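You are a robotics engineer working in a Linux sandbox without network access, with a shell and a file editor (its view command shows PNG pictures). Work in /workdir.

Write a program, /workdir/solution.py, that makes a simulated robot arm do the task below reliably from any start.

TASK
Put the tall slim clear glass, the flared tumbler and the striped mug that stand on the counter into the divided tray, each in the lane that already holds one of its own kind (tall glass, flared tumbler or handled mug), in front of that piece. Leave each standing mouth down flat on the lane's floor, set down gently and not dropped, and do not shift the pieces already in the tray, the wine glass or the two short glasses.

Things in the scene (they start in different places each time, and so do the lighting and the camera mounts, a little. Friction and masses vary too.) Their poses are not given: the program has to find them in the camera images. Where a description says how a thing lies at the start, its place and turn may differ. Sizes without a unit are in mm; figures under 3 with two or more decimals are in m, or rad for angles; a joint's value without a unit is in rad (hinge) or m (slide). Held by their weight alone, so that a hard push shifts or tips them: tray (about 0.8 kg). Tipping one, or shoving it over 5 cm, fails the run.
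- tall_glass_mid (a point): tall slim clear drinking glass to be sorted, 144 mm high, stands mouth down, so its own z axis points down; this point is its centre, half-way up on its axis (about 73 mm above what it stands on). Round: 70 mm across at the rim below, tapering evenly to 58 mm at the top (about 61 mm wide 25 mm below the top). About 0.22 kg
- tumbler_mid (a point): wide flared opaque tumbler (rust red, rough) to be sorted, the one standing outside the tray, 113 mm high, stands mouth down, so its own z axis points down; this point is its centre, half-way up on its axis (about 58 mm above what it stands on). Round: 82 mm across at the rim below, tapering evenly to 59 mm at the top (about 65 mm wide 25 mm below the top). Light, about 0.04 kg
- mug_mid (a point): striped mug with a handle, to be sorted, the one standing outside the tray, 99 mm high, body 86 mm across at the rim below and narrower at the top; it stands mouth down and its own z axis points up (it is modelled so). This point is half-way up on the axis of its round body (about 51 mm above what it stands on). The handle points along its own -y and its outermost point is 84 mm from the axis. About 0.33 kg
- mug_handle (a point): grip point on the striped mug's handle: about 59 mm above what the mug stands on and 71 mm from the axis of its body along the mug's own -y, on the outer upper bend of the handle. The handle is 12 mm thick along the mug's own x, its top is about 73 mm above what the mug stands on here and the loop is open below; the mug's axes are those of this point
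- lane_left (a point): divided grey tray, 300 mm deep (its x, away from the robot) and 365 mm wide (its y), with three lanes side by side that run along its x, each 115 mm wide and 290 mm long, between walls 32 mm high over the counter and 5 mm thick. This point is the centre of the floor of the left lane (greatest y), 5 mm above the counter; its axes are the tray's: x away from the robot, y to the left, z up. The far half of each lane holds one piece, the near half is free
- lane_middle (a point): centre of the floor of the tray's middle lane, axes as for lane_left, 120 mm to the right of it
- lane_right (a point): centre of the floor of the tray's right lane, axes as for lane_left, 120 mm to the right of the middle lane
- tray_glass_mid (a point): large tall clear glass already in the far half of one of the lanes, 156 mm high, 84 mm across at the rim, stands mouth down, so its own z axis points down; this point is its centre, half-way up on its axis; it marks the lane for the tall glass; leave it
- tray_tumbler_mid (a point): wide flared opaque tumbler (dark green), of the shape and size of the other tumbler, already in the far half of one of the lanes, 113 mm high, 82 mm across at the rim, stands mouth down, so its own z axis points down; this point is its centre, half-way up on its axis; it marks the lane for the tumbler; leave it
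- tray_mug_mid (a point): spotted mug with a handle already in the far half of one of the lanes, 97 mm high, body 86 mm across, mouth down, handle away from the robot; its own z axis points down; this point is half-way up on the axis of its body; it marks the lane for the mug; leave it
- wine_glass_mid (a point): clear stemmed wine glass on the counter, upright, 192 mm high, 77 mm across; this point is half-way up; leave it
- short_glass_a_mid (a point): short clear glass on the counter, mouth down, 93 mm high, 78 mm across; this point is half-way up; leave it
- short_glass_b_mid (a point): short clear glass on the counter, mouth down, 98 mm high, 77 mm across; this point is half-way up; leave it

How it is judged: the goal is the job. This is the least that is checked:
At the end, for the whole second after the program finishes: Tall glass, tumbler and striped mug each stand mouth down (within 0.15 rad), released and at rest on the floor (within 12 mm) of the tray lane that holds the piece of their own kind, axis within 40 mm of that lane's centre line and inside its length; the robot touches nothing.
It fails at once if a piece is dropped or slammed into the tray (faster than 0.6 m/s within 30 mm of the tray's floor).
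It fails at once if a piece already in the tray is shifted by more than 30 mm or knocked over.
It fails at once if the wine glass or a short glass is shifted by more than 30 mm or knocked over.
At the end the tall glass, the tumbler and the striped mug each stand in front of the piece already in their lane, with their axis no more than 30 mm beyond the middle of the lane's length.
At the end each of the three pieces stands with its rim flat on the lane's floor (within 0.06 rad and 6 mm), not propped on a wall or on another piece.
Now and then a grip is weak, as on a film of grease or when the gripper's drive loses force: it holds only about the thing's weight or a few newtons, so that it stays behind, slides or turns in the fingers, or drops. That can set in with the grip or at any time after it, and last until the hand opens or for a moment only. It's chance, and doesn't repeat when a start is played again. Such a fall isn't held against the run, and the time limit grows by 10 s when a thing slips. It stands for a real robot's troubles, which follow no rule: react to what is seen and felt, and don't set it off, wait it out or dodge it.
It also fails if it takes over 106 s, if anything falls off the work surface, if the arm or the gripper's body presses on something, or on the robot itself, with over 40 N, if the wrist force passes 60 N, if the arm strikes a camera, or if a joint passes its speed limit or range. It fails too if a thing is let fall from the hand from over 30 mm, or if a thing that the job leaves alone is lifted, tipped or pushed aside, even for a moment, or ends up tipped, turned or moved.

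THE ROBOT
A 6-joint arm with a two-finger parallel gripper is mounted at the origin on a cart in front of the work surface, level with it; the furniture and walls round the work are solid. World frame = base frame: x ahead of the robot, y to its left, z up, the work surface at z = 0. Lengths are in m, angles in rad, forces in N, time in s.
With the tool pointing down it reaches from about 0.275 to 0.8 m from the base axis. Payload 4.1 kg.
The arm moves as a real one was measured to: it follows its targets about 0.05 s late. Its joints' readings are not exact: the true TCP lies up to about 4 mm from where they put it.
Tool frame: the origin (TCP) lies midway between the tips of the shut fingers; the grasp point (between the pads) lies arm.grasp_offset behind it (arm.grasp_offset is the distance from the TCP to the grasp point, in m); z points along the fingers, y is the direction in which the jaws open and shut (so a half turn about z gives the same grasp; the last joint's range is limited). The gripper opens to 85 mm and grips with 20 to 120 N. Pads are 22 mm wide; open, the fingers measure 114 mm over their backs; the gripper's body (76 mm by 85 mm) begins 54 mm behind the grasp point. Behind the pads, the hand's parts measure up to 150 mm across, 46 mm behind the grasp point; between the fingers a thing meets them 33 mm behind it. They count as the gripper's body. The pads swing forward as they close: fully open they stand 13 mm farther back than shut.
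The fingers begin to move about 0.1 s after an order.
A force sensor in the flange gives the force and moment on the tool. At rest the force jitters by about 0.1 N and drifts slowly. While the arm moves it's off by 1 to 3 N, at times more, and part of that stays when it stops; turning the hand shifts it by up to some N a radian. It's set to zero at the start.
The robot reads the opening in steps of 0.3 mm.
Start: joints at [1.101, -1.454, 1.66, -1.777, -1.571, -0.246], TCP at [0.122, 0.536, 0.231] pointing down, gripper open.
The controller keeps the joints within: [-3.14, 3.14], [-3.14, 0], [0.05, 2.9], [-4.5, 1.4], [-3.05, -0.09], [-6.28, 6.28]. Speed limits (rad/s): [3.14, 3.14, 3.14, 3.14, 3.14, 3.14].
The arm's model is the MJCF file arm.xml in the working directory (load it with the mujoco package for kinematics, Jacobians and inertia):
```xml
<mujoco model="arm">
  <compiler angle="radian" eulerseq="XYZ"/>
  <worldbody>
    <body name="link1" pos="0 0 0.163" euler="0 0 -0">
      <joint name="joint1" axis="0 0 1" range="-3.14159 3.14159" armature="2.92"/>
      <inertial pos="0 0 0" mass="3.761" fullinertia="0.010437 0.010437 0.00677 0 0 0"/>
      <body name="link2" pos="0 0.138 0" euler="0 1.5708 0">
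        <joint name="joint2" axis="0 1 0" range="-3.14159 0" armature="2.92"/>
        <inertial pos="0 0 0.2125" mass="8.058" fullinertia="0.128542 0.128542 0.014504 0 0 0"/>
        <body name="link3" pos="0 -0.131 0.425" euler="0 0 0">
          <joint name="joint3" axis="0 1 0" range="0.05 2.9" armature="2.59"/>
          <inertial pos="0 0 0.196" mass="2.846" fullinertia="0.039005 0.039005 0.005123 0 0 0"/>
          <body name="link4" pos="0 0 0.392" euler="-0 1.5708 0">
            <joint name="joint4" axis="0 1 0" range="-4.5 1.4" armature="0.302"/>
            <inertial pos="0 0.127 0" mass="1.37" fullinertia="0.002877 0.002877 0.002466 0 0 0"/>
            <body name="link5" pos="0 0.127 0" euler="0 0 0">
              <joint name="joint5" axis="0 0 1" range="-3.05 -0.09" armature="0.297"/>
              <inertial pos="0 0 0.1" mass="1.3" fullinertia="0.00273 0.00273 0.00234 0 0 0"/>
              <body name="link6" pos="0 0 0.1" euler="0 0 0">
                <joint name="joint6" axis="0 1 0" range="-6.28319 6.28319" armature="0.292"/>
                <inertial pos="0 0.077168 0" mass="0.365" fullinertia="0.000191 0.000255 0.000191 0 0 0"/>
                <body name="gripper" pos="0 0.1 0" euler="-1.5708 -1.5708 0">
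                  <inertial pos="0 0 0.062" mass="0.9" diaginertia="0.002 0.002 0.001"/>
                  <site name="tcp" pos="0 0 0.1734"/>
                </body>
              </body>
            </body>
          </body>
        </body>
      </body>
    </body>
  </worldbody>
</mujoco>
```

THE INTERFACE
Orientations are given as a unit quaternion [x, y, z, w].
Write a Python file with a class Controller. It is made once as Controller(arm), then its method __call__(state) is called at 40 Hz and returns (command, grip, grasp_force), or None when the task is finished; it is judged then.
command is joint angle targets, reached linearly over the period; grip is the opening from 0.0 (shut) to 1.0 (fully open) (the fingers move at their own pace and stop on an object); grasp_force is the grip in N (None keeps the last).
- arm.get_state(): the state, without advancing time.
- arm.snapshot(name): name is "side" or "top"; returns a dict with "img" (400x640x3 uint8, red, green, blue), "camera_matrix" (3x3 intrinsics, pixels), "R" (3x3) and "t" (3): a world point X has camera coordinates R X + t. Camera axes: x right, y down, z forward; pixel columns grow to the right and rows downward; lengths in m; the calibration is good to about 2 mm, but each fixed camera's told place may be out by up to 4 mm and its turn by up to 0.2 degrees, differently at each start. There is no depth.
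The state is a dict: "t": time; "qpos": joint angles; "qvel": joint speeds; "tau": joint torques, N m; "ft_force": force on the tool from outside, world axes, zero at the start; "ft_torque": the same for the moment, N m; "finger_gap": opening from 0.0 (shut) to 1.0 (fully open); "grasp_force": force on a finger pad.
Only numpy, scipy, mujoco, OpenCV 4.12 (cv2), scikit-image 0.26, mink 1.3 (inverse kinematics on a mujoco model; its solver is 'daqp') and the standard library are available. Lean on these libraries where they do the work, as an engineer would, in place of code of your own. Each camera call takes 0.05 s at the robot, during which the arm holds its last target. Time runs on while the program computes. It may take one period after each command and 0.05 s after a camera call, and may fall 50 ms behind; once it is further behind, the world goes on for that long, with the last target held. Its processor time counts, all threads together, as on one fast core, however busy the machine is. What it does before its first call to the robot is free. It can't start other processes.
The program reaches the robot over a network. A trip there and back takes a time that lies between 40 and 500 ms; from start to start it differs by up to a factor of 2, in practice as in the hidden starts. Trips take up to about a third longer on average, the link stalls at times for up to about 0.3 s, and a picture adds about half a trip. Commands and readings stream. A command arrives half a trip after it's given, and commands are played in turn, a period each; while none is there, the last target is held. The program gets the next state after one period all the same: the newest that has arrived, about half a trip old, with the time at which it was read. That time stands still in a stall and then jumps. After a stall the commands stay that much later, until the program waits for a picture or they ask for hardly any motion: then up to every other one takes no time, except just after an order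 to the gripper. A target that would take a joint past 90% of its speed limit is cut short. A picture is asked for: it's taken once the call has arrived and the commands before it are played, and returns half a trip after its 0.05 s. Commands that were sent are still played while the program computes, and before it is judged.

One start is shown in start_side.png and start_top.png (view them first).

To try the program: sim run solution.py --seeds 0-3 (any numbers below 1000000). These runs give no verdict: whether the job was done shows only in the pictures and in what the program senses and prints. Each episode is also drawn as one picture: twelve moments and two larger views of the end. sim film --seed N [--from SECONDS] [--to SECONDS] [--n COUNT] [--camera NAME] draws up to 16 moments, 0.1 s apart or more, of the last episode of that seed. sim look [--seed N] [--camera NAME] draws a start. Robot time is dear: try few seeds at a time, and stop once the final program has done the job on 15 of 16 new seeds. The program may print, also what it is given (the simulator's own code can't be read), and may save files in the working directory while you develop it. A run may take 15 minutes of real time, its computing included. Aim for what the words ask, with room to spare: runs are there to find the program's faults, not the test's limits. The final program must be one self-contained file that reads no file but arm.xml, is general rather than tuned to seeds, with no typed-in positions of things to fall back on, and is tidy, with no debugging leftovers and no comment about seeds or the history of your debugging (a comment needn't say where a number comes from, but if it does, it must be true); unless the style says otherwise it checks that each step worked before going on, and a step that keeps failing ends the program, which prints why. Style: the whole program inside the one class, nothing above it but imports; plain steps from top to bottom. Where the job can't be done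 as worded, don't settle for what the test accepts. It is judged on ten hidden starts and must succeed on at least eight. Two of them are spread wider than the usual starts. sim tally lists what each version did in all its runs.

View /workdir/start_side.png

View /workdir/start_top.png

```bash
cd /workdir; ls -la; sim --help; nproc; free -g; python -V; pip list 2>/dev/null
```

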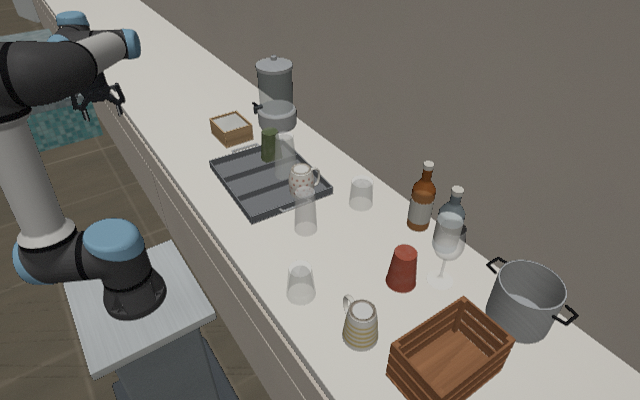

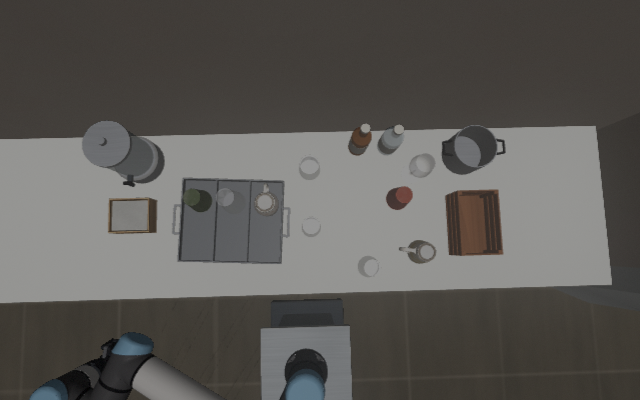

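```text
total 612
drwxr-xr-x  3 agent agent   4096 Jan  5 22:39 .
drwxr-xr-x 23 root  root    4096 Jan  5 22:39 ..
-rw-r--r--  1 agent agent   1908 Jan  1  1970 arm.xml
drwxr-xr-x  2 agent agent   4096 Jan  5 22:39 pics
-rw-r--r--  1 agent agent 355502 Jan  1  1970 start_side.png
-rw-r--r--  1 agent agent 251412 Jan  1  1970 start_top.png
usage: sim [-h] {run,look,film,tally} ...

positional arguments:
  {run,look,film,tally}

options:
  -h, --help            show this help message and exit
4
               total        used        free      shared  buff/cache   available
Mem:               7           0           6           0           0           7
Swap:              0           0           0
Python 3.13.15
```

```bash
cd /workdir; ls -la . pics; for c in run look film tally; do sim $c --help; done; sim tally; python -c "import matplotlib; print(matplotlib.__version__)"
```

```text
.:
total 612
drwxr-xr-x  3 agent agent   4096 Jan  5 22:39 .
drwxr-xr-x 23 root  root    4096 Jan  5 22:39 ..
-rw-r--r--  1 agent agent   1908 Jan  1  1970 arm.xml
drwxr-xr-x  2 agent agent   4096 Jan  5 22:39 pics
-rw-r--r--  1 agent agent 355502 Jan  1  1970 start_side.png
-rw-r--r--  1 agent agent 251412 Jan  1  1970 start_top.png

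pics:
total 8
drwxr-xr-x 2 agent agent 4096 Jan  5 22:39 .
drwxr-xr-x 3 agent agent 4096 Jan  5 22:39 ..
usage: sim run [-h] [--seeds SEEDS] [--film] program

positional arguments:
  program

options:
  -h, --help     show this help message and exit
  --seeds SEEDS
  --film
usage: sim look [-h] [--seed SEED] [--camera CAMERA]

options:
  -h, --help       show this help message and exit
  --seed SEED
  --camera CAMERA
usage: sim film [-h] [--seed SEED] [--from START] [--to STOP] [--n N]
                [--camera CAMERA]

options:
  -h, --help       show this help message and exit
  --seed SEED
  --from START
  --to STOP
  --n N
  --camera CAMERA
usage: sim tally [-h] [program]

positional arguments:
  program

options:
  -h, --help  show this help message and exit
no runs yet
Traceback (most recent call last):
  File "<string>", line 1, in <module>
    import matplotlib; print(matplotlib.__version__)
    ^^^^^^^^^^^^^^^^^
ModuleNotFoundError: No module named 'matplotlib'
```

```bash
cd /workdir; time sim look --seed 1; time sim look --seed 2 --camera top; ls -la pics
```

```text
picture: /workdir/pics/look_1.png
picture: /workdir/pics/look_2.png
total 612
drwxr-xr-x 2 agent agent   4096 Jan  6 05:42 .
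drwxr-xr-x 3 agent agent   4096 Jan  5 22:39 ..
-rw-r--r-- 1 agent agent 357268 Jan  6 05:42 look_1.png
-rw-r--r-- 1 agent agent 256457 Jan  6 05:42 look_2.png

real	0m2.939s
user	0m0.018s
sys	0m0.009s

real	0m1.886s
user	0m0.025s
sys	0m0.004s
```

```bash
cd /workdir; mkdir -p data; cat > capture.py <<'E'
import numpy as np, pickle, os
class Controller:
    def __init__(s, arm):
        s.arm=arm
    def __call__(s, st):
        d={n:s.arm.snapshot(n) for n in ("side","top")}
        d['side2']=s.arm.snapshot('side'); d['top2']=s.arm.snapshot('top')
        tag="%06d"%(abs(d['top']['t'][0])*1e9%1e6)
        pickle.dump(d,open(f"/workdir/data/c_{tag}.pkl","wb"))
        print("TAG",tag,s.arm.grasp_offset,st['t'],s.arm.get_state()['t'])
        for n in ("side","top"): print(n,d[n]['camera_matrix'][0],-d[n]['R'].T@d[n]['t'])
        return None
E
time sim run capture.py --seeds 0-7; ls data pics
```

```text
seed 0: ran (2.33 s)
  peaks (forces smoothed over 0.04 s; joint_speed as a share of its limit): {'wrist_N': 0.02, 'joint_speed': 0.0}
  printed:
    TAG 493366 0.0187 0.0 0.95
    side [440.2409631    0.         321.39874175] [-0.02453848 -0.87890959  0.9171706 ]
    top [382.50713622   0.         316.26376159] [ 0.4302161  -0.01398162  1.39362401]
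seed 1: ran (2.41 s)
  peaks (forces smoothed over 0.04 s; joint_speed as a share of its limit): {'wrist_N': 0.02, 'joint_speed': 0.0}
  printed:
    TAG 844125 0.0187 0.0 1.0417
    side [440.2409631    0.         321.39874175] [-0.00701198 -0.87371008  0.94013281]
    top [382.50713622   0.         316.26376159] [ 0.43246588 -0.02542718  1.39072825]
seed 2: ran (2.1 s)
  peaks (forces smoothed over 0.04 s; joint_speed as a share of its limit): {'wrist_N': 0.02, 'joint_speed': 0.0}
  printed:
    TAG 301509 0.0187 0.0 0.75
    side [440.2409631    0.         321.39874175] [-0.00248621 -0.87999483  0.93486615]
    top [382.50713622   0.         316.26376159] [ 0.41698452 -0.03199528  1.41736272]
seed 3: ran (2.26 s)
  peaks (forces smoothed over 0.04 s; joint_speed as a share of its limit): {'wrist_N': 0.02, 'joint_speed': 0.0}
  printed:
    TAG 275183 0.0187 0.0 0.8833
    side [440.2409631    0.         321.39874175] [-0.02487984 -0.8833446   0.93121337]
    top [382.50713622   0.         316.26376159] [ 0.43246755 -0.03254591  1.41270155]
seed 4: ran (2.58 s)
  peaks (forces smoothed over 0.04 s; joint_speed as a share of its limit): {'wrist_N': 0.02, 'joint_speed': 0.0}
  printed:
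    TAG 602926 0.0187 0.0 1.1917
    side [440.2409631    0.         321.39874175] [-0.01695426 -0.8717401   0.94119862]
    top [382.50713622   0.         316.26376159] [ 0.43394008 -0.02593892  1.3881289 ]
seed 5: ran (2.48 s)
  peaks (forces smoothed over 0.04 s; joint_speed as a share of its limit): {'wrist_N': 0.02, 'joint_speed': 0.0}
  printed:
    TAG 769408 0.0187 0.0 1.1
    side [440.2409631    0.         321.39874175] [ 0.00604906 -0.88288044  0.92389825]
    top [382.50713622   0.         316.26376159] [ 0.40669996 -0.02601091  1.41894058]
seed 6: ran (2.17 s)
  peaks (forces smoothed over 0.04 s; joint_speed as a share of its limit): {'wrist_N': 0.02, 'joint_speed': 0.0}
  printed:
    TAG 798183 0.0187 0.0 0.8167
    side [440.2409631    0.         321.39874175] [-0.02108301 -0.88661451  0.94099332]
    top [382.50713622   0.         316.26376159] [ 0.41547363 -0.04443826  1.41472458]
seed 7: ran (2.62 s)
  peaks (forces smoothed over 0.04 s; joint_speed as a share of its limit): {'wrist_N': 0.02, 'joint_speed': 0.0}
  printed:
    TAG 107602 0.0187 0.0 1.2333
    side [440.2409631    0.         321.39874175] [-0.02266232 -0.89930863  0.90950126]
    top [382.50713622   0.         316.26376159] [ 0.43369145 -0.01414213  1.38580839]
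8 run
data:
c_107602.pkl
c_275183.pkl
c_301509.pkl
c_493366.pkl
c_602926.pkl
c_769408.pkl
c_798183.pkl
c_844125.pkl

pics:
look_1.png
look_2.png

real	0m7.609s
user	0m0.027s
sys	0m0.000s
```

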